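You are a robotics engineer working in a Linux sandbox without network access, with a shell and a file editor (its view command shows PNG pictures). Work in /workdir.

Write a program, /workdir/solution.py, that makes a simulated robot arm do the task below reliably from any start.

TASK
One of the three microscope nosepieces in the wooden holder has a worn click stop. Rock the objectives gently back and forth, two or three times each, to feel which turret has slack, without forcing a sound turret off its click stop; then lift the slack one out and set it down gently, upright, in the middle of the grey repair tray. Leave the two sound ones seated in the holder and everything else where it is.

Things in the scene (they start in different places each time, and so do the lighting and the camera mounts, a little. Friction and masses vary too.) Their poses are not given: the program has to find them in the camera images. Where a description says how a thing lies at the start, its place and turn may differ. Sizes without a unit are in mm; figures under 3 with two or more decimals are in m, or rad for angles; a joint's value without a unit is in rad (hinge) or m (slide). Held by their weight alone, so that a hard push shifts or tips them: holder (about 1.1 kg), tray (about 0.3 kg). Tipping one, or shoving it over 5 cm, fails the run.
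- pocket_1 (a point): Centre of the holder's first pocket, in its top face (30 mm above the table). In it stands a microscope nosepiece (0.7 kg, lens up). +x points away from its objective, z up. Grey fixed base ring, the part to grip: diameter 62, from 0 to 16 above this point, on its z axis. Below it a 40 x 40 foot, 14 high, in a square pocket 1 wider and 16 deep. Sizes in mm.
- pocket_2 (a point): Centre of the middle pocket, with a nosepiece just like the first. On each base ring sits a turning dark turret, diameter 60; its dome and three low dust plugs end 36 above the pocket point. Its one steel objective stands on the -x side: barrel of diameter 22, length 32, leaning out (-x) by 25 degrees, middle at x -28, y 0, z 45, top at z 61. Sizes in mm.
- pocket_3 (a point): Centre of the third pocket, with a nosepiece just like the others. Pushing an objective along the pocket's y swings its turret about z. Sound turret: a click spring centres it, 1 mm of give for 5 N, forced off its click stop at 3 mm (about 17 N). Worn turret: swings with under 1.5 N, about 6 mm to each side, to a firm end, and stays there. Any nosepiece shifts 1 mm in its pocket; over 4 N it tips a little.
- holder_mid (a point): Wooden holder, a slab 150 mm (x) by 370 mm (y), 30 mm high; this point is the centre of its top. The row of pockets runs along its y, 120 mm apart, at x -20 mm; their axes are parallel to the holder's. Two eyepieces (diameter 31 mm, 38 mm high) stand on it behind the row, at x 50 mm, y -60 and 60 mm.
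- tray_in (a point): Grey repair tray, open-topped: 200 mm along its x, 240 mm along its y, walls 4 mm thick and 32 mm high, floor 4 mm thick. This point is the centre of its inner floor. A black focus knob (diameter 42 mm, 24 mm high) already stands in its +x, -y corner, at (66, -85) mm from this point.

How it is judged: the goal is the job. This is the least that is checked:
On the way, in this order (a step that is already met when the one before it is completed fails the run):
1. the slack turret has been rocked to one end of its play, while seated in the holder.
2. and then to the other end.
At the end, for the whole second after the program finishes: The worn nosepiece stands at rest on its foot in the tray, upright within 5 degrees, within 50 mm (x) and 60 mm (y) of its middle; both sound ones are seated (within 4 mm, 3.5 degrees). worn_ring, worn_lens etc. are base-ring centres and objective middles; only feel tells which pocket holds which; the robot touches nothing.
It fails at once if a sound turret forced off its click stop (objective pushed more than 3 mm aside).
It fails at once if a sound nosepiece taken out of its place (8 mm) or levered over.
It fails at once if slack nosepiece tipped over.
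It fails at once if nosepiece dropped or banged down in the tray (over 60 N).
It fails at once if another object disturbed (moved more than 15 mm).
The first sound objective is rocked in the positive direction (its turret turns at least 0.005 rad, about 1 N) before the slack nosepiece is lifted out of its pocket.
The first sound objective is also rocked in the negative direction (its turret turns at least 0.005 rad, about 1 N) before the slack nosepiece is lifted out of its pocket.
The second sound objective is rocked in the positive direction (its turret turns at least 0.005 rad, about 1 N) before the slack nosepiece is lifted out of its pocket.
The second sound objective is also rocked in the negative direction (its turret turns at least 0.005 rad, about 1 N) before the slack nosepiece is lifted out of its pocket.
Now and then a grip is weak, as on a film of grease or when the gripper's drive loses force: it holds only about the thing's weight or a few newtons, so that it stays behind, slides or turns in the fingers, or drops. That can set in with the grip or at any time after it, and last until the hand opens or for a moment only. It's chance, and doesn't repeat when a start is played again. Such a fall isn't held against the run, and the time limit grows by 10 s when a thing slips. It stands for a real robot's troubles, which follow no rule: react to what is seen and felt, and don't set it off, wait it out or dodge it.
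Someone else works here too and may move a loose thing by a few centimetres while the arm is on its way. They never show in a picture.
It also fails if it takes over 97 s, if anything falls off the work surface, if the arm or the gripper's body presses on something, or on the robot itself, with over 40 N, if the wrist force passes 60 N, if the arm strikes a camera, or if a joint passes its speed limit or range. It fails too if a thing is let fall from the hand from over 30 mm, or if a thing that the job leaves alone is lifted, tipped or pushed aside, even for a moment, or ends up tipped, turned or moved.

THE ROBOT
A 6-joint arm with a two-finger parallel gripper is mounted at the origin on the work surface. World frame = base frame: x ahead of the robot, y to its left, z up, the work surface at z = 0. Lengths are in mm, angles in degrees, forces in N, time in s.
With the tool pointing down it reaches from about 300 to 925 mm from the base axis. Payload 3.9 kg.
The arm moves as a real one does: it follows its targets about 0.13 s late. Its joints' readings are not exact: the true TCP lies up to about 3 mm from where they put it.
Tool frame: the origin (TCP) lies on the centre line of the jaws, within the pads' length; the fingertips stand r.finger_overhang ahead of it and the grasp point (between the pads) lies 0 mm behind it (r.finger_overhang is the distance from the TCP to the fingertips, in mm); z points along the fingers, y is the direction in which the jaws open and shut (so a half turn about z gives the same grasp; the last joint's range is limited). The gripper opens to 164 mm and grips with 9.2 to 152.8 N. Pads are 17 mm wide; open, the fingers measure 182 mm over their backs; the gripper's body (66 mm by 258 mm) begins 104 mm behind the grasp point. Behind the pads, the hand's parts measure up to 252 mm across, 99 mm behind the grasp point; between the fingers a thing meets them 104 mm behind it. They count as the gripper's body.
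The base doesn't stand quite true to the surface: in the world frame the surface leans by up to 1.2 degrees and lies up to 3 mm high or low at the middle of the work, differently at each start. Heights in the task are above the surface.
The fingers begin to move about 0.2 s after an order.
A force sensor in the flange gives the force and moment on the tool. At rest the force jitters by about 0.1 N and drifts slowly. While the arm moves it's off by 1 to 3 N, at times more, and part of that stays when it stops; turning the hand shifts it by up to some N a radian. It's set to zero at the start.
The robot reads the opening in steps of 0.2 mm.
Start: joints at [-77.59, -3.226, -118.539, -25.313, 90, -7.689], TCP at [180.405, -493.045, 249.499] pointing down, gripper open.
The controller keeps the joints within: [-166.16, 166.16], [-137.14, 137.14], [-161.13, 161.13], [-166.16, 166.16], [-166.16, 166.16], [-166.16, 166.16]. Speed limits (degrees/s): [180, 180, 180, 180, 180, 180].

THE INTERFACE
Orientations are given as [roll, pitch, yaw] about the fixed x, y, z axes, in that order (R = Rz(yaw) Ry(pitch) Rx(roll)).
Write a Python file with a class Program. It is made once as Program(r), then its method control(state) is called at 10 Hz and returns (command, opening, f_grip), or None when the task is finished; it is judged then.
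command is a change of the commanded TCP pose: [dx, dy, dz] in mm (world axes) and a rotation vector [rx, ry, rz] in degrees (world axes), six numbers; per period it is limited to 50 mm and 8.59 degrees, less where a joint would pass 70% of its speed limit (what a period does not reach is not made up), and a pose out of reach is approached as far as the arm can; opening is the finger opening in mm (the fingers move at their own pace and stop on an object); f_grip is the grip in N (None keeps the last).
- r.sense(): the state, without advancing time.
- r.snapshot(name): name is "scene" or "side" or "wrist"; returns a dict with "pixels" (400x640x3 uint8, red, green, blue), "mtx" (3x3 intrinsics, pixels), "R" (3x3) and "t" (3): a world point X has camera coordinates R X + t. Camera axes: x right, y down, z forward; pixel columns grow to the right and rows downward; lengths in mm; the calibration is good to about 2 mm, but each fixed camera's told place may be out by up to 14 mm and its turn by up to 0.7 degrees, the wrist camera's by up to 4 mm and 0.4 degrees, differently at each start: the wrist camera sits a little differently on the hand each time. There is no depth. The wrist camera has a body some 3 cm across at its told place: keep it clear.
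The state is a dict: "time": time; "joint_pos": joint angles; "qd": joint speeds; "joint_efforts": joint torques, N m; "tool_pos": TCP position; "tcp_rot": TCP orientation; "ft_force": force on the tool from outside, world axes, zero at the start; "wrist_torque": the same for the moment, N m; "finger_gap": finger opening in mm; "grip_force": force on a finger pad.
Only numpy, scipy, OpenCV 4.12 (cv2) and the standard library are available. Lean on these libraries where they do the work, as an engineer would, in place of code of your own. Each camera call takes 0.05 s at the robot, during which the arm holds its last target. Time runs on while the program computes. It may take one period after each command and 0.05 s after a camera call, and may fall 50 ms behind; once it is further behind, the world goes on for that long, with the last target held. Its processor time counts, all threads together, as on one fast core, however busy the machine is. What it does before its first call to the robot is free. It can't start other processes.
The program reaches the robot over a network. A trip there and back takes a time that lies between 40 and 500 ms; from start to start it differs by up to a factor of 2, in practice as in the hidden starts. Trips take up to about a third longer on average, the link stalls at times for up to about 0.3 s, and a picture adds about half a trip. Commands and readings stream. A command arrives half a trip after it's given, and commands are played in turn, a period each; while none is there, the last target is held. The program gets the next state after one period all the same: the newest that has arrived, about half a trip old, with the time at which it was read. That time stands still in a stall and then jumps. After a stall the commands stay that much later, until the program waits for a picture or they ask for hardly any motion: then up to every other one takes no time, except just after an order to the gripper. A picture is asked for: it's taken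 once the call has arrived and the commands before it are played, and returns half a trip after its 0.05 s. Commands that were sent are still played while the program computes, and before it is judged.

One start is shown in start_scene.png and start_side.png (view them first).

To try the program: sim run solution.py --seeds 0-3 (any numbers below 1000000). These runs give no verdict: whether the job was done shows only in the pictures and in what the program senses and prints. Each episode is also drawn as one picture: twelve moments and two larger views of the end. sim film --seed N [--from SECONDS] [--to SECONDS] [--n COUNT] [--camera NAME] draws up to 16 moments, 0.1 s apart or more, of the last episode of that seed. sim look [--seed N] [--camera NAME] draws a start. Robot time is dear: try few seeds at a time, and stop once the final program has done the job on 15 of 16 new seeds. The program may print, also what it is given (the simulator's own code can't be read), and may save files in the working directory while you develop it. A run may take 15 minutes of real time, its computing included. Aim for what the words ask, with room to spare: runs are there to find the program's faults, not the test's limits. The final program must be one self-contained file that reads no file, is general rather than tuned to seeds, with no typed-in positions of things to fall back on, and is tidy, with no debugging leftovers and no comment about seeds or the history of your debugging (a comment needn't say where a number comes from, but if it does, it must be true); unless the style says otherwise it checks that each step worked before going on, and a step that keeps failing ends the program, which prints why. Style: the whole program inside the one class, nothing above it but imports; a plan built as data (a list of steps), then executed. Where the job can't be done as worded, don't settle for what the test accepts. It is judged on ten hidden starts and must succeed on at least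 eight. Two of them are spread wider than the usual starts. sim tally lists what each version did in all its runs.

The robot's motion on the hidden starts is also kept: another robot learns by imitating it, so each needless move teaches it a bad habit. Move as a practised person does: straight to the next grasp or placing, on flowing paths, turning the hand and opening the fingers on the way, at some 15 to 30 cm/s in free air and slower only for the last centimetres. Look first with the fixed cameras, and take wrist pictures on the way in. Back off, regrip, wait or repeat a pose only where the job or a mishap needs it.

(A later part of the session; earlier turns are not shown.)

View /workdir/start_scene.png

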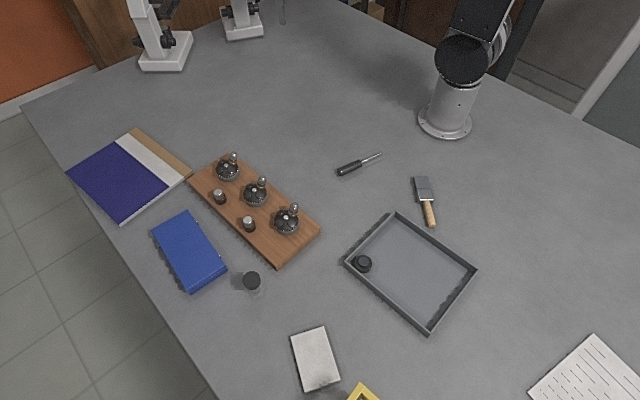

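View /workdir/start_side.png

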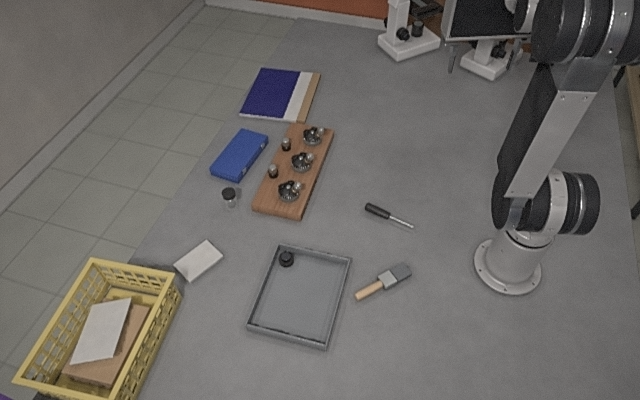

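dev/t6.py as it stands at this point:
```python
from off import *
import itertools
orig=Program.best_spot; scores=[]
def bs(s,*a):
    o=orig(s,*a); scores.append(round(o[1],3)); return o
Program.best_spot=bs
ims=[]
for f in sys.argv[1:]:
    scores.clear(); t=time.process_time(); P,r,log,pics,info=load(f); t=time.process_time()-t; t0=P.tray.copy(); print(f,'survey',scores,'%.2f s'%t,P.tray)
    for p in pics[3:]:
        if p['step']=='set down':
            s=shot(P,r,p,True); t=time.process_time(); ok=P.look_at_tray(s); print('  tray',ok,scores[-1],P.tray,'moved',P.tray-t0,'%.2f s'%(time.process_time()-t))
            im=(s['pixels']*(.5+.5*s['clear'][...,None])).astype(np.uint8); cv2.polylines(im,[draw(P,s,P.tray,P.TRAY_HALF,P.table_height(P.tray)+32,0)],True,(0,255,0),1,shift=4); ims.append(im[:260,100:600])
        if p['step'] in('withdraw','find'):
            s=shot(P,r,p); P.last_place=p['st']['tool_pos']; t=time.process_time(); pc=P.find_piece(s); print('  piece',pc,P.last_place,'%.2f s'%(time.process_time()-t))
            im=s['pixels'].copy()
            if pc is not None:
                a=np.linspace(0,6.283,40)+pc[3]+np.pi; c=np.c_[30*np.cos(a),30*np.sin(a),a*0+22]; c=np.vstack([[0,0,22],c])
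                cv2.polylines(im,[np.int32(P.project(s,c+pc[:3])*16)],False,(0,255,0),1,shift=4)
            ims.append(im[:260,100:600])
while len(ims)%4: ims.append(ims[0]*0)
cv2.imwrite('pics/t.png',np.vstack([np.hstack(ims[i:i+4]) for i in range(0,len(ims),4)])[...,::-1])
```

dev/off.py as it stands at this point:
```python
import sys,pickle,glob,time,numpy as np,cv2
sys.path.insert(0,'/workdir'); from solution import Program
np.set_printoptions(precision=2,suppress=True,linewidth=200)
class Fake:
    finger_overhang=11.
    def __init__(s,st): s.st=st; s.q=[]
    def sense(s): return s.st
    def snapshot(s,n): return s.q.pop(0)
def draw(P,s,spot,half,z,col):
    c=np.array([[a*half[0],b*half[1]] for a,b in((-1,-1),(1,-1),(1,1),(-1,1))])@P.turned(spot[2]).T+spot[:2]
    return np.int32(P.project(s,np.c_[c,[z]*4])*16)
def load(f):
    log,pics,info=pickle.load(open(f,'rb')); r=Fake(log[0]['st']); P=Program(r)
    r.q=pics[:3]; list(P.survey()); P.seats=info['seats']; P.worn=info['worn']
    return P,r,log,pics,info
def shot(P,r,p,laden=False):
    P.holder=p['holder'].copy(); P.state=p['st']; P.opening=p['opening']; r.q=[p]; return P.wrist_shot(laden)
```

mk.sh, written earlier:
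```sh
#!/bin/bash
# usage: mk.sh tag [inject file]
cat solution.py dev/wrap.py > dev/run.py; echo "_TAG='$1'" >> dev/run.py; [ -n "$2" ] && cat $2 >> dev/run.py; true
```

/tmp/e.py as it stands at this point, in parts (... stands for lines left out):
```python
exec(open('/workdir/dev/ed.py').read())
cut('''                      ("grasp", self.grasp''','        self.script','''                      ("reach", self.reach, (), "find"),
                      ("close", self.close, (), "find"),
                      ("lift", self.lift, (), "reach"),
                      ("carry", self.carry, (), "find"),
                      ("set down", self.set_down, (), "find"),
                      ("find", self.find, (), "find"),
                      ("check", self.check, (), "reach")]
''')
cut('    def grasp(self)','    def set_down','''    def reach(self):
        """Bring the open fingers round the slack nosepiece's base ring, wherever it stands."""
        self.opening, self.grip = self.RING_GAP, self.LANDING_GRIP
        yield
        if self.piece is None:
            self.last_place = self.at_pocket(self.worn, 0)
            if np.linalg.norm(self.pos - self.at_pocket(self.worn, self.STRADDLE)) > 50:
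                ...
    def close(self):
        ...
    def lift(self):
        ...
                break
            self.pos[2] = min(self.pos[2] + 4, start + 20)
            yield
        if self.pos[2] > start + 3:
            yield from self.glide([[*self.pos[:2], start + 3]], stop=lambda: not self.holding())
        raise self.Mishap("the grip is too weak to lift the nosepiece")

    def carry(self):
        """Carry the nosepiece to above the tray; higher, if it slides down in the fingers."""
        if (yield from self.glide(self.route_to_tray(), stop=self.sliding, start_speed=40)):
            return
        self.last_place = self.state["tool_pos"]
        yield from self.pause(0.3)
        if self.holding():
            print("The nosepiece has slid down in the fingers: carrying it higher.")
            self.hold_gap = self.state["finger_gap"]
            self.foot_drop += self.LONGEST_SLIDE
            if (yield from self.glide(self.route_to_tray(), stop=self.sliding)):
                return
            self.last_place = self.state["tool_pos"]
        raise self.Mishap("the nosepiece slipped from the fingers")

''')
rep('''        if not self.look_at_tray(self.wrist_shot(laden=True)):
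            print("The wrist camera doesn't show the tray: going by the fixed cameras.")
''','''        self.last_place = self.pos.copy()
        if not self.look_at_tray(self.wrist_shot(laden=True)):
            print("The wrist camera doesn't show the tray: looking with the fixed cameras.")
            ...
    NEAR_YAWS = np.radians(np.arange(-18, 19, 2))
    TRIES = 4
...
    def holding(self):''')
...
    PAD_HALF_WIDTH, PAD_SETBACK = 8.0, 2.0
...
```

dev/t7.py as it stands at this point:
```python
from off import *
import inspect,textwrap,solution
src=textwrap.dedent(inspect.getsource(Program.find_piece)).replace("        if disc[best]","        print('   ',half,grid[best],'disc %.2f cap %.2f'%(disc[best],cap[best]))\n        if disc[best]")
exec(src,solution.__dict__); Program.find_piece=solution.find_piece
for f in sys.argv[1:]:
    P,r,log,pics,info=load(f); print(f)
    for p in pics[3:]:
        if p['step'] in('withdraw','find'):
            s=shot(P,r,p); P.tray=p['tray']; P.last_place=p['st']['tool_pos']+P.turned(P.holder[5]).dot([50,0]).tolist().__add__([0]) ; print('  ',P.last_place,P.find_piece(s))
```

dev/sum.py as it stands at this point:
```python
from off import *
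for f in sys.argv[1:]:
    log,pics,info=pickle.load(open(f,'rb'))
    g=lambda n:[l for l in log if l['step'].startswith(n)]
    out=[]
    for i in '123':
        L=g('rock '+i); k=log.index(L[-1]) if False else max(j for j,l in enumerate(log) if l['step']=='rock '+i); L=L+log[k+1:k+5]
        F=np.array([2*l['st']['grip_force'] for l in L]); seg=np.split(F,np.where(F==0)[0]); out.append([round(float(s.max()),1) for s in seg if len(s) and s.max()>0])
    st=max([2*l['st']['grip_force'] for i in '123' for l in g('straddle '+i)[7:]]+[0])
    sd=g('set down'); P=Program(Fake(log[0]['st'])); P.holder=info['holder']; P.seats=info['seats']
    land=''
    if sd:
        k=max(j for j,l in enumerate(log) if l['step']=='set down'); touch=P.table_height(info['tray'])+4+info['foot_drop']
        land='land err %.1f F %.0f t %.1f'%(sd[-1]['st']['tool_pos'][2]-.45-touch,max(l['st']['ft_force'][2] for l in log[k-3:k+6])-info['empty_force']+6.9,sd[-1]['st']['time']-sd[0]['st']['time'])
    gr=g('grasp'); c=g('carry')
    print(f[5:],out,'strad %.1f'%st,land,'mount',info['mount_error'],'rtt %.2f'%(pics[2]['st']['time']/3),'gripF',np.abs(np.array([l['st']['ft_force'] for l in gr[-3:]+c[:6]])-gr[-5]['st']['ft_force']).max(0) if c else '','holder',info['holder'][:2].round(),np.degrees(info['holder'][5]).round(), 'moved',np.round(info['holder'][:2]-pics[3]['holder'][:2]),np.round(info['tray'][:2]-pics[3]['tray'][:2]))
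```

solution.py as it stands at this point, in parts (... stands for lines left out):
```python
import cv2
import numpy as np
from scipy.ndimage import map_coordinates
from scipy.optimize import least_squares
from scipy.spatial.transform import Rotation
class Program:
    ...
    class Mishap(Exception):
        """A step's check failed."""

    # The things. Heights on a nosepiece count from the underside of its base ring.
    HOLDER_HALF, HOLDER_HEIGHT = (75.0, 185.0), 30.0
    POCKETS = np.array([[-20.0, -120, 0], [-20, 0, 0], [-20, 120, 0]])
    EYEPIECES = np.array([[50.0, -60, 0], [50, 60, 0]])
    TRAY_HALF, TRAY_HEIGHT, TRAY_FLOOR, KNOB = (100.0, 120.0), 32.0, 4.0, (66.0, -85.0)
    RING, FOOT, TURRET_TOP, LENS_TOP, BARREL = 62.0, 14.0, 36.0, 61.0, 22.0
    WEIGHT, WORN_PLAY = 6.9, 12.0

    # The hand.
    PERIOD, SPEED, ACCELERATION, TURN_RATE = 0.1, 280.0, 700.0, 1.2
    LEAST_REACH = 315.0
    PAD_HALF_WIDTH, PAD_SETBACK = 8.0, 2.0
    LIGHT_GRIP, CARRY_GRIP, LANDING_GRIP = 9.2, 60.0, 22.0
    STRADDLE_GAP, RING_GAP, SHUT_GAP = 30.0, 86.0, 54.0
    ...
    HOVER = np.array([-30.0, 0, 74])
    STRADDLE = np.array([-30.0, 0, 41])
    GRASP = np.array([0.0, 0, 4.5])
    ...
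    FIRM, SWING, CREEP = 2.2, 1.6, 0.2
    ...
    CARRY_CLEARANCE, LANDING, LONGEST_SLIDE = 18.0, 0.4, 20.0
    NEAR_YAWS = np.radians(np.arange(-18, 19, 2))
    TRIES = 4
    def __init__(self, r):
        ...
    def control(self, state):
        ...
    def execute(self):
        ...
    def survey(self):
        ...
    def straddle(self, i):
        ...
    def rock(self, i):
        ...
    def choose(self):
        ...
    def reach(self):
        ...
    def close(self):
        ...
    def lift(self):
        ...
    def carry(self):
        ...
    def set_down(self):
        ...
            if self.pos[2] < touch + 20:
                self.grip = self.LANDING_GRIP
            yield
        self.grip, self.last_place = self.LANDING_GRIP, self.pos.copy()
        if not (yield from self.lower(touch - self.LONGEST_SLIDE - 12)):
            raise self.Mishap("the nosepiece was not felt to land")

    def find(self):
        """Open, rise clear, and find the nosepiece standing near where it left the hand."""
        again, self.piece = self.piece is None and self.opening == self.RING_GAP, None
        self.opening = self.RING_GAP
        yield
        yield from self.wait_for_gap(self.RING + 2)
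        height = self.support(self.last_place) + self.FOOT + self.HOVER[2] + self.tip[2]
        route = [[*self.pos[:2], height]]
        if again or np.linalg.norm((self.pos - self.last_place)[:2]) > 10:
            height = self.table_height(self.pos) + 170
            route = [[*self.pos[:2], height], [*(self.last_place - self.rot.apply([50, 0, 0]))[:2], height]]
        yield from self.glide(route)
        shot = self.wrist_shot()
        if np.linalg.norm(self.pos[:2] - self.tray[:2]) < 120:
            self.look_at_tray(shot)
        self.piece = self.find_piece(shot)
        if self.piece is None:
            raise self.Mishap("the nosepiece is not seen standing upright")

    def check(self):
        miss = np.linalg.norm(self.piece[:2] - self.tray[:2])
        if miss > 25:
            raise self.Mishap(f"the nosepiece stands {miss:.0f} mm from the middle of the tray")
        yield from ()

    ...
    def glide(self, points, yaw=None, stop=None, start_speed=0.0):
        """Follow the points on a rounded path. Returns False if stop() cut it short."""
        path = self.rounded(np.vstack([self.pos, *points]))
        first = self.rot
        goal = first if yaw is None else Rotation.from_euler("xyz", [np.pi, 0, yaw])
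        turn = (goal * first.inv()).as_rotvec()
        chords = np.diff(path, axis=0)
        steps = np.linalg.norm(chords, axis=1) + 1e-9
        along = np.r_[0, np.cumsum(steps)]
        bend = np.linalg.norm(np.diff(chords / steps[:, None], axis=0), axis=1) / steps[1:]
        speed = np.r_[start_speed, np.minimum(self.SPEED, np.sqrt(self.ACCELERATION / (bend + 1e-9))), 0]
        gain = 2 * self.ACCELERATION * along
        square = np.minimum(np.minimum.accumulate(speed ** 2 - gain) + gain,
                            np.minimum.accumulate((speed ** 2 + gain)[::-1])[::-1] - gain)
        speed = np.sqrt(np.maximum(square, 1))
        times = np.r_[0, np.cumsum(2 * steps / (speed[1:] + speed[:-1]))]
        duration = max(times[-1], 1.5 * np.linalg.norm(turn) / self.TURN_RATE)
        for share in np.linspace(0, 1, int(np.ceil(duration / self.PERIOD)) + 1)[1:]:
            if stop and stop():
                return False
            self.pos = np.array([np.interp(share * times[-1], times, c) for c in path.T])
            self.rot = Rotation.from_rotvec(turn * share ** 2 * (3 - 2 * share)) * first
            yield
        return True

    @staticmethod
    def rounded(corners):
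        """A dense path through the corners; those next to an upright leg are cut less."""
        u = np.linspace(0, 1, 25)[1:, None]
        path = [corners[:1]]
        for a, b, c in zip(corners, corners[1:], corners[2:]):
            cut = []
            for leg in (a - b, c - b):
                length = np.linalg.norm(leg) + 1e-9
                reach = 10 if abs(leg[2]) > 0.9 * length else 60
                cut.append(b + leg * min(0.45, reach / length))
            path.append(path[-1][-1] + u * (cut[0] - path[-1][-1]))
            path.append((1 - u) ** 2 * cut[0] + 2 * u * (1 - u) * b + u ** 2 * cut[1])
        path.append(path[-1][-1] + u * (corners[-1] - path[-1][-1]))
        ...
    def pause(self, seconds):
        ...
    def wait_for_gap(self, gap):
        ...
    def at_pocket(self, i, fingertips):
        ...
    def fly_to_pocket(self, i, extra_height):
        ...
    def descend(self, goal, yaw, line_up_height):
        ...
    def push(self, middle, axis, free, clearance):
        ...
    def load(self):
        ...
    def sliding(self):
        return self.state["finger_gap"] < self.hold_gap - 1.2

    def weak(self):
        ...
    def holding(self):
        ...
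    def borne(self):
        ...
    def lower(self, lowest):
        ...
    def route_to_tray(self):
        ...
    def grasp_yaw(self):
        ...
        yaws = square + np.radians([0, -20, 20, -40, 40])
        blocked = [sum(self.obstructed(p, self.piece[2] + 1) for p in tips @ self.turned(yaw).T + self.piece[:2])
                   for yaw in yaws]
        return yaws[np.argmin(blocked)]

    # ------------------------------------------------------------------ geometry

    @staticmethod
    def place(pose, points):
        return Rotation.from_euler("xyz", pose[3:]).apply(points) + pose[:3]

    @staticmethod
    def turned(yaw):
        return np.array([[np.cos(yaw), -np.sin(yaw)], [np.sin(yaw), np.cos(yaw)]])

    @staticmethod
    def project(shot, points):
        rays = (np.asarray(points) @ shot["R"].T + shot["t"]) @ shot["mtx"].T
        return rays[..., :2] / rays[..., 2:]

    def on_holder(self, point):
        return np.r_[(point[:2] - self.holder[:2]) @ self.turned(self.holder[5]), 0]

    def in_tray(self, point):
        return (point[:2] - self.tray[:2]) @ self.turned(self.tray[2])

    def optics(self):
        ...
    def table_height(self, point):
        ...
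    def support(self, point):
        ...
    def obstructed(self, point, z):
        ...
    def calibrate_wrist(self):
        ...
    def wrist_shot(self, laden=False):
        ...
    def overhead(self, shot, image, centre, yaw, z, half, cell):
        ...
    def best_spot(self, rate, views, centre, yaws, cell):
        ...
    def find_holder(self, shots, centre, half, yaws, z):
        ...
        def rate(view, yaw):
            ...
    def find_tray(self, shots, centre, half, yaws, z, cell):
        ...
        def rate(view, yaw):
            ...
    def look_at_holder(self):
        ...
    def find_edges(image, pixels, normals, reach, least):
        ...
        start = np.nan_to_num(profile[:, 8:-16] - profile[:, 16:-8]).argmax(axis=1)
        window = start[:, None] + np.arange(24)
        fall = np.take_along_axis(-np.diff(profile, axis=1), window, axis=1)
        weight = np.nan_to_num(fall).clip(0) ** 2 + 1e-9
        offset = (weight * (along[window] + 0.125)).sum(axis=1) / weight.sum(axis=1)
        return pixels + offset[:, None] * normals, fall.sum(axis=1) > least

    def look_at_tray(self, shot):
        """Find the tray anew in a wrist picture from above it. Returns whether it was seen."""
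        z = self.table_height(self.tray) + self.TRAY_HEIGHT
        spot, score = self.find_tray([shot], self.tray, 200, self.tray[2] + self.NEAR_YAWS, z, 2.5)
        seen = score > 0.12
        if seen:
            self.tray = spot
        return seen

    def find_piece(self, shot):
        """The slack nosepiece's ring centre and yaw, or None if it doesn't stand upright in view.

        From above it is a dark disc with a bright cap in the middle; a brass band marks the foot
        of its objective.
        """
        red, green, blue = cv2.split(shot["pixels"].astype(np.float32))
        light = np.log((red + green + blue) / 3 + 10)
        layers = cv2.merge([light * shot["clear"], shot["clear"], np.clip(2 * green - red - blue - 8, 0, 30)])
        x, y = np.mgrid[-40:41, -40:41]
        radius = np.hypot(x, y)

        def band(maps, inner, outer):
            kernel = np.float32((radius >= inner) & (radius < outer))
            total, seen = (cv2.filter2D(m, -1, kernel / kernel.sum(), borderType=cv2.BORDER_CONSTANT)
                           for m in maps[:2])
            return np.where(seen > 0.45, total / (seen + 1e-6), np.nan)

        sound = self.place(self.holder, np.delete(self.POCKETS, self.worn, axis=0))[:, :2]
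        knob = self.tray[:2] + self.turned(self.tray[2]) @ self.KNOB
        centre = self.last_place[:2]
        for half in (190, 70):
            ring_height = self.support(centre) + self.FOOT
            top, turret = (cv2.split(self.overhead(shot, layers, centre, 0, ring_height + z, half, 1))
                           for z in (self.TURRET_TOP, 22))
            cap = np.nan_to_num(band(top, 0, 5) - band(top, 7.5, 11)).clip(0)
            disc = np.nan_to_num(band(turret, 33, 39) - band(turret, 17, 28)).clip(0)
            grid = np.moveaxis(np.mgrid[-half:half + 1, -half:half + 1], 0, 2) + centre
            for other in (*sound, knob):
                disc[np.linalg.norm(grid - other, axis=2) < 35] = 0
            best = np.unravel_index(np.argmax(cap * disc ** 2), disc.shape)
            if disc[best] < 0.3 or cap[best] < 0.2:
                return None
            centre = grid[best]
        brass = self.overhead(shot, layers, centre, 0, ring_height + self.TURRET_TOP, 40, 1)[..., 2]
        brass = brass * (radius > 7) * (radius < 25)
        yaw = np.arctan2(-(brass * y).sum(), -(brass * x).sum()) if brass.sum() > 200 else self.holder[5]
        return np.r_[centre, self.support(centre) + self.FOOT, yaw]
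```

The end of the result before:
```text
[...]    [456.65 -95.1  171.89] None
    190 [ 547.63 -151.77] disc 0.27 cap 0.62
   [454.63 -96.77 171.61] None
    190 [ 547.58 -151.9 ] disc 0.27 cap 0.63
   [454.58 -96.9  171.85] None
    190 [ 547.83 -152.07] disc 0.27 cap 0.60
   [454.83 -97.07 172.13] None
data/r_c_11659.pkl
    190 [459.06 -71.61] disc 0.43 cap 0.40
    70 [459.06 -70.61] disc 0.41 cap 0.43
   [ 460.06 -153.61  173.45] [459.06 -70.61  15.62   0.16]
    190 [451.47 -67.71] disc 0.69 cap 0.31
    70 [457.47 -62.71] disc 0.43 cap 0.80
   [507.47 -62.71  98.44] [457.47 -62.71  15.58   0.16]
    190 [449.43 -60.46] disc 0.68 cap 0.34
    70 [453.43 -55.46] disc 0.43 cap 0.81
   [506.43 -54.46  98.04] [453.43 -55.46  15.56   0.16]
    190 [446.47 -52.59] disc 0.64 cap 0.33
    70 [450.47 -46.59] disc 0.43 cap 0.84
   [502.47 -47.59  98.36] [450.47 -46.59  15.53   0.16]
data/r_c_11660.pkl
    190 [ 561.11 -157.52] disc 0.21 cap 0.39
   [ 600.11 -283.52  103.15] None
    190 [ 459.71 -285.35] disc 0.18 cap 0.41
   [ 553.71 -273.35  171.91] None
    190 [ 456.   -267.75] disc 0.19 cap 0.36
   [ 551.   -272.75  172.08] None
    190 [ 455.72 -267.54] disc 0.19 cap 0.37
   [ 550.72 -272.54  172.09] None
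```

```bash
cd /workdir; cat > /tmp/e.py <<'E'
exec(open('/workdir/dev/ed.py').read())
cut('        centre = self.last_place[:2]\n','        brass = self.overhead','''
        def search(centre, half, foot):
            top, turret = (cv2.split(self.overhead(shot, layers, centre, 0, foot + self.FOOT + z, half, 1))
                           for z in (self.TURRET_TOP, self.TURRET_RIM))
            cap = np.nan_to_num(band(top, 0, 5) - band(top, 7.5, 11)).clip(0)
            disc = np.nan_to_num(band(turret, 33, 39) - band(turret, 17, 28)).clip(0)
            grid = np.moveaxis(np.mgrid[-half:half + 1, -half:half + 1], 0, 2) + centre[:2]
            for other in (*sound, knob):
                disc[np.linalg.norm(grid - other, axis=2) < 35] = 0
            best = np.unravel_index(np.argmax(cap * disc ** 2), disc.shape)
            return cap[best] * disc[best] ** 2, cap[best], disc[best], grid[best]

        table = self.table_height(self.last_place)
        found = [search(self.last_place, reach + 40, table + z) for z in (0, self.HOLDER_HEIGHT)]
        _, cap, disc, centre = max(found, key=lambda candidate: candidate[0])
        for _ in range(2):
            foot = self.support(centre)
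            _, cap, disc, centre = search(centre, 60, foot)
        if cap < 0.35 or disc < 0.28:
            return None
''')
rep('centre, 0, ring_height + self.TURRET_TOP, 40','centre, 0, foot + self.FOOT + self.TURRET_TOP, 40')
rep('return np.r_[centre, self.support(centre) + self.FOOT, yaw]','return np.r_[centre, foot + self.FOOT, yaw]')
rep('def find_piece(self, shot)','def find_piece(self, shot, reach)')
rep('''    RING, FOOT, TURRET_TOP, LENS_TOP, BARREL = 62.0, 14.0, 36.0, 61.0, 22.0
''','''    RING, BARREL = 62.0, 22.0
    FOOT, TURRET_RIM, TURRET_TOP, LENS_TOP = 14.0, 22.0, 36.0, 61.0
''')
cut('    def carry(self)','    def set_down','''    def carry(self):
        """Carry the nosepiece to above the tray; higher, if it slides down in the fingers."""
        if (yield from self.glide(self.route_to_tray(), stop=self.sliding, start_speed=40)):
            return
        self.last_place = self.state["tool_pos"]
        yield from self.pause(0.3)
        if self.holding():
            print("The nosepiece has slid down in the fingers: carrying it higher.")
            self.hold_gap = self.state["finger_gap"]
            self.foot_drop += self.LONGEST_SLIDE
            if (yield from self.glide(self.route_to_tray(), stop=self.sliding)):
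                return
            self.last_place = self.state["tool_pos"]
        raise self.Mishap("the nosepiece slipped from the fingers")

''')
rep('''        return self.state["finger_gap"] < self.hold_gap - 1.2
''','''        return self.state["finger_gap"] < self.hold_gap - 1.2 or self.state["grip_force"] < 0.5
''')
cut('    def find(self)','    def check','''    def find(self):
        """Open, rise clear, and find the nosepiece standing near where it left the hand."""
        self.opening = self.RING_GAP
        yield
        yield from self.wait_for_gap(self.RING + 2)
        views = [(self.last_place - self.rot.apply([50, 0, 0]), self.table_height(self.pos) + 170, 170)]
        if np.linalg.norm((self.pos - self.last_place)[:2]) < 10:
            clear = self.support(self.pos) + self.FOOT + self.HOVER[2] + self.tip[2]
            views.insert(0, (self.pos, clear, 30))
        for place, height, reach in views:
            yield from self.glide([[*self.pos[:2], height], [*place[:2], height]])
            shot = self.wrist_shot()
            if np.linalg.norm(self.pos[:2] - self.tray[:2]) < 120:
                self.look_at_tray(shot)
            self.piece = self.find_piece(shot, reach)
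            if self.piece is not None:
                return
        raise self.Mishap("the nosepiece is not seen standing upright")

''')
rep('''        path = self.rounded(np.vstack([self.pos, *points]))
''','''        corners = np.vstack([self.pos, *points])
        corners = corners[np.r_[np.linalg.norm(np.diff(corners, axis=0), axis=1) > 0.01, True]]
        path = self.rounded(corners)
''')
save()
E
python3 /tmp/e.py; sed -i 's/P.find_piece(s)/P.find_piece(s,170)/' dev/t6.py dev/t7.py; sed -i 's/^src=.*/src=textwrap.dedent(inspect.getsource(Program.find_piece)).replace("    if cap <","    print(\x27    disc %.2f cap %.2f\x27%(disc,cap),end=\x27\x27)\\n    if cap <")/' dev/t7.py; python3 dev/t7.py data/r_[abc]_*; dev/mk.sh d; sim run dev/run.py --seeds 11-18 | grep -v drawn
```

```text
data/r_a_5444.pkl
    disc 0.42 cap 0.28   [ 631.27 -314.64  100.32] None
data/r_a_5445.pkl
    disc 0.56 cap 0.92   [657.63 251.6  102.21] [607.63 248.6   18.88   0.04]
data/r_b_7571.pkl
    disc 0.47 cap 0.85   [ 544.41 -300.37  100.09] [ 497.41 -290.37   16.45   -0.25]
data/r_b_7573.pkl
    disc 0.51 cap 0.85   [ 525.12 -304.42  108.59] [ 478.12 -292.42   25.26   -0.25]
data/r_b_7577.pkl
    disc 0.54 cap 0.60   [652.36 221.83 105.56] [604.36 226.83  21.7   -0.14]
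data/r_b_7580.pkl
    disc 0.70 cap 0.96   [ 548.42 -193.64  104.36] [ 501.42 -190.64   21.02   -0.08]
data/r_c_11656.pkl
    disc 0.53 cap 0.91   [526.1  170.3  107.07] [475.1  178.3   23.64  -0.33]
data/r_c_11657.pkl
    disc 0.35 cap 0.64   [456.65 -95.1  171.89] [ 540.65 -146.1    45.3     0.16]
    disc 0.34 cap 0.67   [454.63 -96.77 171.61] [ 540.63 -145.77   45.3     0.16]
    disc 0.34 cap 0.67   [454.58 -96.9  171.85] [ 540.58 -145.9    45.3     0.16]
    disc 0.34 cap 0.67   [454.83 -97.07 172.13] [ 540.83 -145.07   45.29    0.16]
data/r_c_11659.pkl
    disc 0.41 cap 0.43   [ 460.06 -153.61  173.45] [459.06 -70.61  15.62   0.16]
    disc 0.43 cap 0.80   [507.47 -62.71  98.44] [457.47 -62.71  15.58   0.16]
    disc 0.43 cap 0.81   [506.43 -54.46  98.04] [453.43 -55.46  15.56   0.16]
    disc 0.43 cap 0.84   [502.47 -47.59  98.36] [450.47 -46.59  15.53   0.16]
data/r_c_11660.pkl
    disc 0.25 cap 0.21   [ 600.11 -283.52  103.15] None
    disc 0.23 cap 0.21   [ 553.71 -273.35  171.91] None
    disc 0.22 cap 0.18   [ 551.   -272.75  172.08] None
    disc 0.22 cap 0.21   [ 550.72 -272.54  172.09] None
seed 11: ran (41.5 s, 0.3 s of it while the program computed)
  peaks (forces smoothed over 0.04 s; joint_speed as a share of its limit): {'wrist_N': 9.39, 'joint_speed': 0.26}
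  printed:
    Pocket 1: 2.1 mm of play.
    Pocket 2: 13.1 mm of play.
    Pocket 3: 2.2 mm of play.
    Done: the nosepiece from pocket 2 stands in the tray.
    /workdir/data/r_d_17832.pkl
seed 12: ran (41.48 s, 0.28 s of it while the program computed)
  peaks (forces smoothed over 0.04 s; joint_speed as a share of its limit): {'wrist_N': 9.52, 'joint_speed': 0.21}
  printed:
    Pocket 1: 12.6 mm of play.
    Pocket 2: 1.8 mm of play.
    Pocket 3: 1.6 mm of play.
    Done: the nosepiece from pocket 1 stands in the tray.
    /workdir/data/r_d_17830.pkl
seed 13: ran (40.73 s, 0.28 s of it while the program computed)
  peaks (forces smoothed over 0.04 s; joint_speed as a share of its limit): {'wrist_N': 9.56, 'joint_speed': 0.2}
  printed:
    Pocket 1: 2.1 mm of play.
    Pocket 2: 13.1 mm of play.
    Pocket 3: 2.1 mm of play.
    Done: the nosepiece from pocket 2 stands in the tray.
    /workdir/data/r_d_17834.pkl
seed 14: ran (39.91 s, 0.27 s of it while the program computed)
  peaks (forces smoothed over 0.04 s; joint_speed as a share of its limit): {'wrist_N': 11.28, 'joint_speed': 0.26}
  printed:
    Pocket 1: 2.1 mm of play.
    Pocket 2: 12.7 mm of play.
    Pocket 3: 2.0 mm of play.
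    Done: the nosepiece from pocket 2 stands in the tray.
    /workdir/data/r_d_17833.pkl
seed 15: ran (43.5 s, 0.29 s of it while the program computed)
  peaks (forces smoothed over 0.04 s; joint_speed as a share of its limit): {'wrist_N': 9.09, 'joint_speed': 0.22}
  printed:
    Pocket 1: 13.2 mm of play.
    Pocket 2: 2.1 mm of play.
    Pocket 3: 2.3 mm of play.
    Done: the nosepiece from pocket 1 stands in the tray.
    /workdir/data/r_d_19524.pkl
seed 16: ran (38.45 s, 0.24 s of it while the program computed)
  peaks (forces smoothed over 0.04 s; joint_speed as a share of its limit): {'wrist_N': 9.62, 'joint_speed': 0.17}
  printed:
    Pocket 1: 2.2 mm of play.
    Pocket 2: 2.1 mm of play.
    Pocket 3: 13.0 mm of play.
    Done: the nosepiece from pocket 3 stands in the tray.
    /workdir/data/r_d_19527.pkl
seed 17: ran (43.28 s, 0.28 s of it while the program computed)
  peaks (forces smoothed over 0.04 s; joint_speed as a share of its limit): {'wrist_N': 9.17, 'joint_speed': 0.22}
  printed:
    Pocket 1: 2.2 mm of play.
    Pocket 2: 13.0 mm of play.
    Pocket 3: 2.1 mm of play.
    Done: the nosepiece from pocket 2 stands in the tray.
    /workdir/data/r_d_19530.pkl
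seed 18: ran (41.86 s, 0.32 s of it while the program computed)
  peaks (forces smoothed over 0.04 s; joint_speed as a share of its limit): {'wrist_N': 9.32, 'joint_speed': 0.2}
  printed:
    Pocket 1: 12.9 mm of play.
    Pocket 2: 1.9 mm of play.
    Pocket 3: 1.7 mm of play.
    Done: the nosepiece from pocket 1 stands in the tray.
    /workdir/data/r_d_20038.pkl
8 run
```

```bash
cd /workdir; python3 dev/sum.py data/r_d_*;  python3 dev/t6.py data/r_d_* | grep -v piece; python3 dev/t7.py data/r_d_* | grep disc; python3 - <<'E'
import pickle,glob,numpy as np
for f in sorted(glob.glob('data/r_d_*')):
    log,pics,info=pickle.load(open(f,'rb'))
    c=[l for l in log if l['step'] in('lift','carry','set down')]
    ld=np.array([info['empty_force']-l['st']['ft_force'][2] for l in c]); g=np.array([l['st']['grip_force'] for l in c])
    t=np.array([l['st']['time'] for l in log]); 
    print(f,'load min %.1f max %.1f'%(ld[6:-4].min(),ld[6:-4].max()),'grip min',g[3:].min().round(1),'gaps',sorted({round(l['st']['finger_gap'],1) for l in c}),'held %.1f s'%(c[-1]['st']['time']-c[0]['st']['time']),'stalls',(np.diff(t)<=0).sum(),'maxcpu %.2f'%max(l['cpu'] for l in log[3:]))
E
```

View /workdir/pics/t.png

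```text
data/r_d_17830.pkl survey [0.479, 0.458] 0.99 s [581.54 310.63  -0.14]
  tray True 0.295 [583.62 320.42  -0.21] moved [ 2.08  9.78 -0.07] 0.14 s
data/r_d_17832.pkl survey [0.662, 0.475] 0.96 s [ 452.07 -249.08   -0.21]
  tray True 0.225 [ 447.83 -273.85   -0.07] moved [ -4.24 -24.76   0.14] 0.14 s
data/r_d_17833.pkl survey [0.574, 0.44] 0.97 s [442.51 118.19   0.14]
  tray True 0.223 [440.41  90.32   0.1 ] moved [ -2.1  -27.87  -0.03] 0.14 s
data/r_d_17834.pkl survey [0.609, 0.464] 1.02 s [479.27 159.68  -0.28]
  tray True 0.212 [478.67 157.25  -0.24] moved [-0.6  -2.43  0.03] 0.15 s
data/r_d_19524.pkl survey [0.546, 0.516] 1.07 s [ 510.34 -251.85   -0.07]
  tray True 0.279 [ 509.52 -299.41   -0.07] moved [ -0.82 -47.56   0.  ] 0.14 s
data/r_d_19527.pkl survey [0.651, 0.494] 0.95 s [513.5  229.43   0.21]
  tray True 0.234 [505.65 230.31   0.21] moved [-7.86  0.89  0.  ] 0.13 s
data/r_d_19530.pkl survey [0.633, 0.434] 0.94 s [ 554.72 -182.11    0.07]
  tray True 0.235 [ 549.72 -194.61    0.  ] moved [ -5.   -12.5   -0.07] 0.15 s
data/r_d_20038.pkl survey [0.642, 0.479] 0.97 s [591.3  269.54   0.07]
  tray True 0.23 [591.3  267.04   0.  ] moved [ 0.   -2.5  -0.07] 0.13 s
    disc 0.42 cap 0.94   [632.64 310.35 100.28] [584.64 322.35  17.02  -0.2 ]
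    disc 0.52 cap 0.98   [ 495.58 -288.29   98.07] [ 446.58 -275.29   14.29   -0.29]
    disc 0.35 cap 0.62   [489.12 100.36 101.29] [441.12  91.36  18.01   0.21]
    disc 0.61 cap 0.79   [527.92 149.33 103.37] [479.92 156.33  20.09  -0.15]
    disc 0.36 cap 0.75   [ 557.56 -313.63   95.95] [ 510.56 -299.63   12.2    -0.28]
    disc 0.42 cap 0.55   [555.32 224.9  102.44] [507.32 231.9   18.78  -0.1 ]
    disc 0.52 cap 0.80   [ 599.39 -199.56  103.13] [ 551.39 -197.56   19.45   -0.09]
    disc 0.56 cap 0.90   [639.62 253.89 109.42] [592.62 265.89  25.69  -0.26]
data/r_d_17830.pkl load min 6.0 max 9.1 grip min 21.9 gaps [61.0, 61.2, 61.4] held 5.6 s stalls 2 maxcpu 0.28
data/r_d_17832.pkl load min 6.0 max 8.4 grip min 21.8 gaps [61.0, 61.4] held 4.5 s stalls 3 maxcpu 0.32
data/r_d_17833.pkl load min 6.9 max 9.1 grip min 21.9 gaps [61.0, 61.4] held 5.4 s stalls 3 maxcpu 0.29
data/r_d_17834.pkl load min 4.5 max 8.4 grip min 22.0 gaps [61.0, 61.4] held 4.5 s stalls 4 maxcpu 0.31
data/r_d_19524.pkl load min 6.4 max 9.2 grip min 22.0 gaps [61.0, 61.4] held 4.2 s stalls 6 maxcpu 0.30
data/r_d_19527.pkl load min 5.8 max 8.0 grip min 21.9 gaps [61.0, 61.4] held 4.0 s stalls 3 maxcpu 0.30
data/r_d_19530.pkl load min 4.7 max 8.1 grip min 21.9 gaps [61.0, 61.4] held 5.6 s stalls 4 maxcpu 0.30
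data/r_d_20038.pkl load min 6.1 max 9.2 grip min 21.9 gaps [60.8, 61.0, 61.2, 61.4] held 5.4 s stalls 1 maxcpu 0.31
Traceback (most recent call last):
  File "/workdir/dev/sum.py", line 16, in <module>
    print(f[5:],out,'strad %.1f'%st,land,'mount',info['mount_error'],'rtt %.2f'%(pics[2]['st']['time']/3),'gripF',np.abs(np.array([l['st']['ft_force'] for l in gr[-3:]+c[:6]])-gr[-5]['st']['ft_force']).max(0) if c else '','holder',info['holder'][:2].round(),np.degrees(info['holder'][5]).round(), 'moved',np.round(info['holder'][:2]-pics[3]['holder'][:2]),np.round(info['tray'][:2]-pics[3]['tray'][:2]))
                                                                                                                                                                                ~~^^^^
IndexError: list index out of range
```

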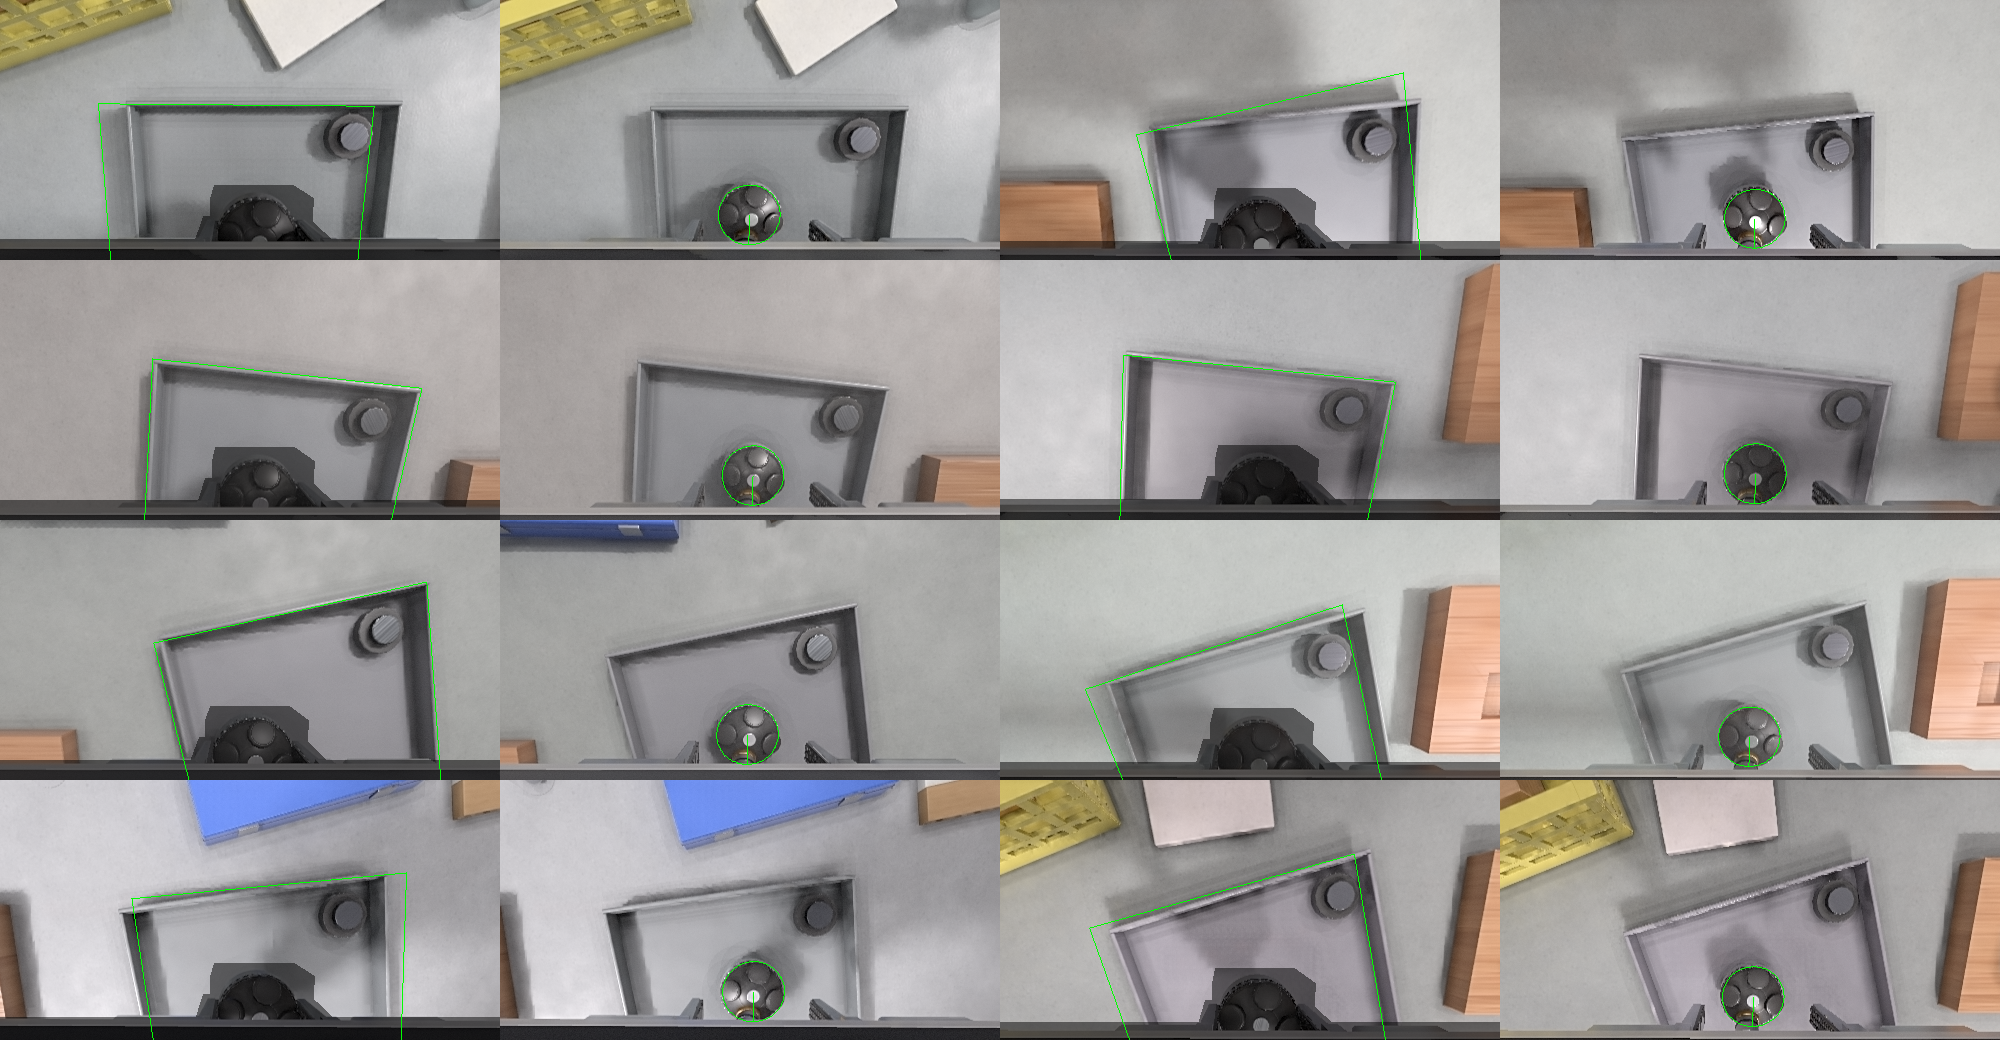

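```bash
cd /workdir; cat > /tmp/e.py <<'E'
exec(open('/workdir/dev/ed.py').read())
cut('    def look_at_tray','    def find_piece','''    def look_at_tray(self, shot):
        """Find the tray anew in a wrist picture from above it. Returns whether it was seen.

        Straight lines in the picture vote for the tray's middle, each as the outer or inner
        edge of a rim or as the foot of a wall.
        """
        grey = cv2.cvtColor(shot["pixels"], cv2.COLOR_RGB2GRAY)[:shot["clear"].any(axis=1).sum()]
        lines = cv2.createLineSegmentDetector(cv2.LSD_REFINE_STD, 0.9, 0.7, 1.2).detect(grey)[0]
        if lines is None:
            return False
        lines = lines.reshape(-1, 2, 2)
        lines = lines[np.linalg.norm(lines[:, 1] - lines[:, 0], axis=1) > 12]
        table, offsets = self.table_height(self.tray), np.arange(-90.0, 91)
        edges = [(self.back_project(shot, lines, table + z) - self.tray[:2], inset)
                 for z, inset in ((self.TRAY_HEIGHT, 0), (self.TRAY_HEIGHT, 4), (self.TRAY_FLOOR, 4))]
        best = (0,)
        for yaw in self.tray[2] + np.radians(np.arange(-20, 21)):
            votes = np.zeros((2, len(offsets), len(offsets)))
            for (ends, inset), axis in product(edges, (0, 1)):
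                across, along = np.moveaxis(ends @ self.turned(yaw), 2, 0)[[axis, 1 - axis]]
                parallel = np.ptp(across, axis=1) < 0.03 * np.ptp(along, axis=1) + 0.5
                across, along = across[parallel].mean(axis=1), np.sort(along[parallel], axis=1)
                miss = np.abs(across[:, None] - offsets) - (self.TRAY_HALF[axis] - inset)
                half = self.TRAY_HALF[1 - axis]
                overlap = np.minimum(along[:, 1:], offsets + half) - np.maximum(along[:, :1], offsets - half)
                vote = np.exp(-(miss / 2) ** 2).T @ overlap.clip(0)
                votes[axis] += vote.T if axis else vote
            score = np.sqrt(votes[0] * votes[1])
            at = np.unravel_index(score.argmax(), score.shape)
            if score[at] > best[0]:
                best = (score[at], np.r_[self.tray[:2] + self.turned(yaw) @ offsets[list(at)], yaw])
        seen = best[0] > 150
        if seen:
            self.tray = best[1]
        return seen

''')
rep('''    def on_holder(self''','''    @staticmethod
    def back_project(shot, pixels, z):
        """The x and y where the rays through the pixels reach height z."""
        rays = np.insert(pixels, 2, 1, axis=-1) @ np.linalg.inv(shot["mtx"]).T @ shot["R"]
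        eye = -shot["R"].T @ shot["t"]
        return eye[:2] + rays[..., :2] * (z - eye[2]) / rays[..., 2:]

    def on_holder(self''')
s='from itertools import product\n\n'+s
save()
E
python3 /tmp/e.py; sed -i "s/gr=g('grasp'); c=g('carry')/gr=g('close'); c=g('lift')/; s/gr\[-5\]/gr[2]/" dev/sum.py; python3 dev/sum.py data/r_d_*
cat > dev/t8.py <<'E'
from off import *
import inspect,textwrap,solution
src=textwrap.dedent(inspect.getsource(Program.look_at_tray)).replace("    seen = best","    print(' score %.0f'%best[0],end='')\n    seen = best")
exec(src,solution.__dict__); Program.look_at_tray=solution.look_at_tray
ims=[]
for f in sys.argv[1:]:
    log,pics,info=pickle.load(open(f,'rb')); r=Fake(log[0]['st']); P=Program(r); r.q=[pics[2]]; P.calibrate_wrist(); P.seats=info['seats']; print(f[5:],end='')
    for p in pics[3:]:
        if p['step'] in('set down','find','withdraw') and p['name']=='wrist':
            s=shot(P,r,p); P.tray=pics[3]['tray'].copy(); t=time.process_time(); ok=P.look_at_tray(s); print('',P.tray,'%.2fs'%(time.process_time()-t),end='')
            if p['step']=='set down':
                im=s['pixels'].copy(); cv2.polylines(im,[draw(P,s,P.tray,P.TRAY_HALF,P.table_height(P.tray)+32,0)],True,(0,255,0),1,shift=4); ims.append(im[60:260,170:600])
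    p=pics[4]; s=shot(P,r,p); P.tray=P.holder[[0,1,5]]+[40,0,0]; print(' | no tray:',end=''); P.look_at_tray(s); print()
while len(ims)%4: ims.append(ims[0]*0)
cv2.imwrite('pics/t.png',np.vstack([np.hstack(ims[i:i+4]) for i in range(0,len(ims),4)])[...,::-1])
E
OMP_NUM_THREADS=1 python3 dev/t8.py data/r_[abd]_* data/r_c_11656.pkl data/r_c_11660.pkl
```

View /workdir/pics/t.png

```text
r_d_17830.pkl [[4.0, 3.7, 2.6, 4.1], [3.5, 3.1, 2.6, 3.6], [3.2, 3.1, 3.6, 2.7]] strad 0.0 land err 0.8 F 14 t 2.4 mount [-1.8   0.97 -2.69] rtt 0.17 gripF [1.52 2.39 8.08] holder [ 515. -151.] -11.0 moved [ -3. -19.] [ 3. 12.]
r_d_17832.pkl [[3.0, 4.2, 4.0, 3.7], [3.8, 5.9, 4.4, 6.3], [3.1, 3.6, 3.7, 3.3]] strad 0.0 land err 3.0 F 15 t 1.7 mount [0.67 3.75 1.52] rtt 0.16 gripF [2.69 4.02 7.79] holder [502.  91.] -17.0 moved [-6. -2.] [-7. -9.]
r_d_17833.pkl [[3.7, 3.0, 2.5, 3.2], [4.4, 3.7, 2.6, 3.4], [3.7, 2.9, 2.7, 3.2]] strad 0.0 land err -0.3 F 17 t 2.4 mount [-0.54  2.84 -0.3 ] rtt 0.12 gripF [3.06 3.6  9.11] holder [ 463. -291.] 12.0 moved [ -7. -24.] [ -2. -28.]
r_d_17834.pkl [[3.2, 3.3, 4.0, 3.7], [4.5, 3.8, 5.3, 3.8], [3.1, 3.9, 3.5, 3.2]] strad 0.0 land err 1.5 F 13 t 1.8 mount [ 1.31  1.34 -2.09] rtt 0.16 gripF [4.32 1.89 8.49] holder [ 532. -243.] -9.0 moved [  8. -16.] [-1. -2.]
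r_d_19524.pkl [[3.6, 5.8, 3.6, 5.8], [3.7, 3.8, 4.0, 4.1], [3.6, 4.0, 4.4, 3.8]] strad 0.0 land err 0.8 F 15 t 2.3 mount [-5.05  1.89 -2.69] rtt 0.18 gripF [1.84 0.65 8.74] holder [540. 124.] -16.0 moved [  8. -11.] [ -5. -30.]
r_d_19527.pkl [[3.7, 3.1, 3.7, 3.1], [3.1, 3.7, 3.6, 3.8], [3.3, 3.6, 4.1, 3.5]] strad 0.0 land err 1.1 F 16 t 2.2 mount [-1.61  3.91 -1.8 ] rtt 0.15 gripF [2.1  0.74 8.04] holder [ 545. -138.] -6.0 moved [-12. -14.] [-8.  1.]
r_d_19530.pkl [[3.6, 4.0, 4.3, 3.7], [3.6, 4.9, 3.7, 4.9], [2.8, 3.7, 3.4, 3.2]] strad 0.0 land err -1.0 F 16 t 2.7 mount [-1.58 -0.73 -3.57] rtt 0.15 gripF [3.47 3.74 7.73] holder [595. 245.] -5.0 moved [-2.  2.] [-1. -2.]
r_d_20038.pkl [[4.1, 3.9, 2.5, 4.0], [3.5, 3.3, 2.6, 3.5], [3.0, 2.9, 3.9, 2.8]] strad 0.0 land err -0.1 F 14 t 2.2 mount [-0.52  4.08 -2.09] rtt 0.18 gripF [2.24 6.44 3.15] holder [ 548. -137.] -15.0 moved [  1. -27.] [ 0. -2.]
r_a_5444.pkl score 600 [ 502.8  -281.29   -0.23] 0.16s score 357 [ 519.13 -287.4    -0.24] 0.14s | no tray: score 176
r_a_5445.pkl score 421 [617.29 251.96  -0.19] 0.18s score 489 [618.02 250.77  -0.17] 0.19s | no tray: score 324
r_b_7571.pkl score 631 [ 500.74 -280.87   -0.23] 0.14s score 512 [ 502.77 -285.44   -0.23] 0.14s | no tray: score 170
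r_b_7573.pkl score 346 [ 474.72 -291.36   -0.14] 0.17s score 415 [ 475.57 -292.49   -0.14] 0.16s | no tray: score 307
r_b_7577.pkl score 351 [604.06 229.94  -0.23] 0.17s score 335 [598.34 231.53  -0.24] 0.16s | no tray: score 220
r_b_7580.pkl score 466 [ 498.49 -191.87   -0.07] 0.17s score 486 [ 502.73 -190.98   -0.1 ] 0.15s | no tray: score 131
r_d_17830.pkl score 497 [585.27 294.51  -0.21] 0.15s score 497 [585.06 293.53  -0.21] 0.18s | no tray: score 230
r_d_17832.pkl score 409 [ 436.55 -273.76   -0.17] 0.14s score 444 [ 441.98 -272.5    -0.21] 0.14s | no tray: score 140
r_d_17833.pkl score 378 [441.96  90.03   0.09] 0.15s score 426 [442.95  90.12   0.09] 0.16s | no tray: score 135
r_d_17834.pkl score 547 [484.37 155.32  -0.24] 0.16s score 533 [484.37 155.32  -0.24] 0.15s | no tray: score 189
r_d_19524.pkl score 485 [ 517.57 -297.85   -0.1 ] 0.16s score 491 [ 515.83 -302.35   -0.07] 0.15s | no tray: score 246
r_d_19527.pkl score 490 [506.09 213.9    0.17] 0.15s score 444 [505.82 214.03   0.16] 0.15s | no tray: score 227
r_d_19530.pkl score 410 [ 551.72 -182.17    0.02] 0.17s score 422 [ 547.79 -184.36    0.03] 0.16s | no tray: score 227
r_d_20038.pkl score 533 [589.07 247.45   0.03] 0.19s score 486 [594.1  246.62   0.03] 0.19s | no tray: score 223
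r_c_11656.pkl score 432 [485.71 178.99   0.16] 0.14s score 429 [485.71 178.99   0.16] 0.12s | no tray: score 222
r_c_11660.pkl score 432 [ 554.11 -271.19    0.16] 0.15s score 419 [ 550.61 -271.76    0.17] 0.16s score 475 [ 558.89 -269.42    0.16] 0.16s score 485 [ 552.54 -270.46    0.14] 0.14s score 472 [ 558.89 -269.42    0.16] 0.16s | no tray: score 117
```

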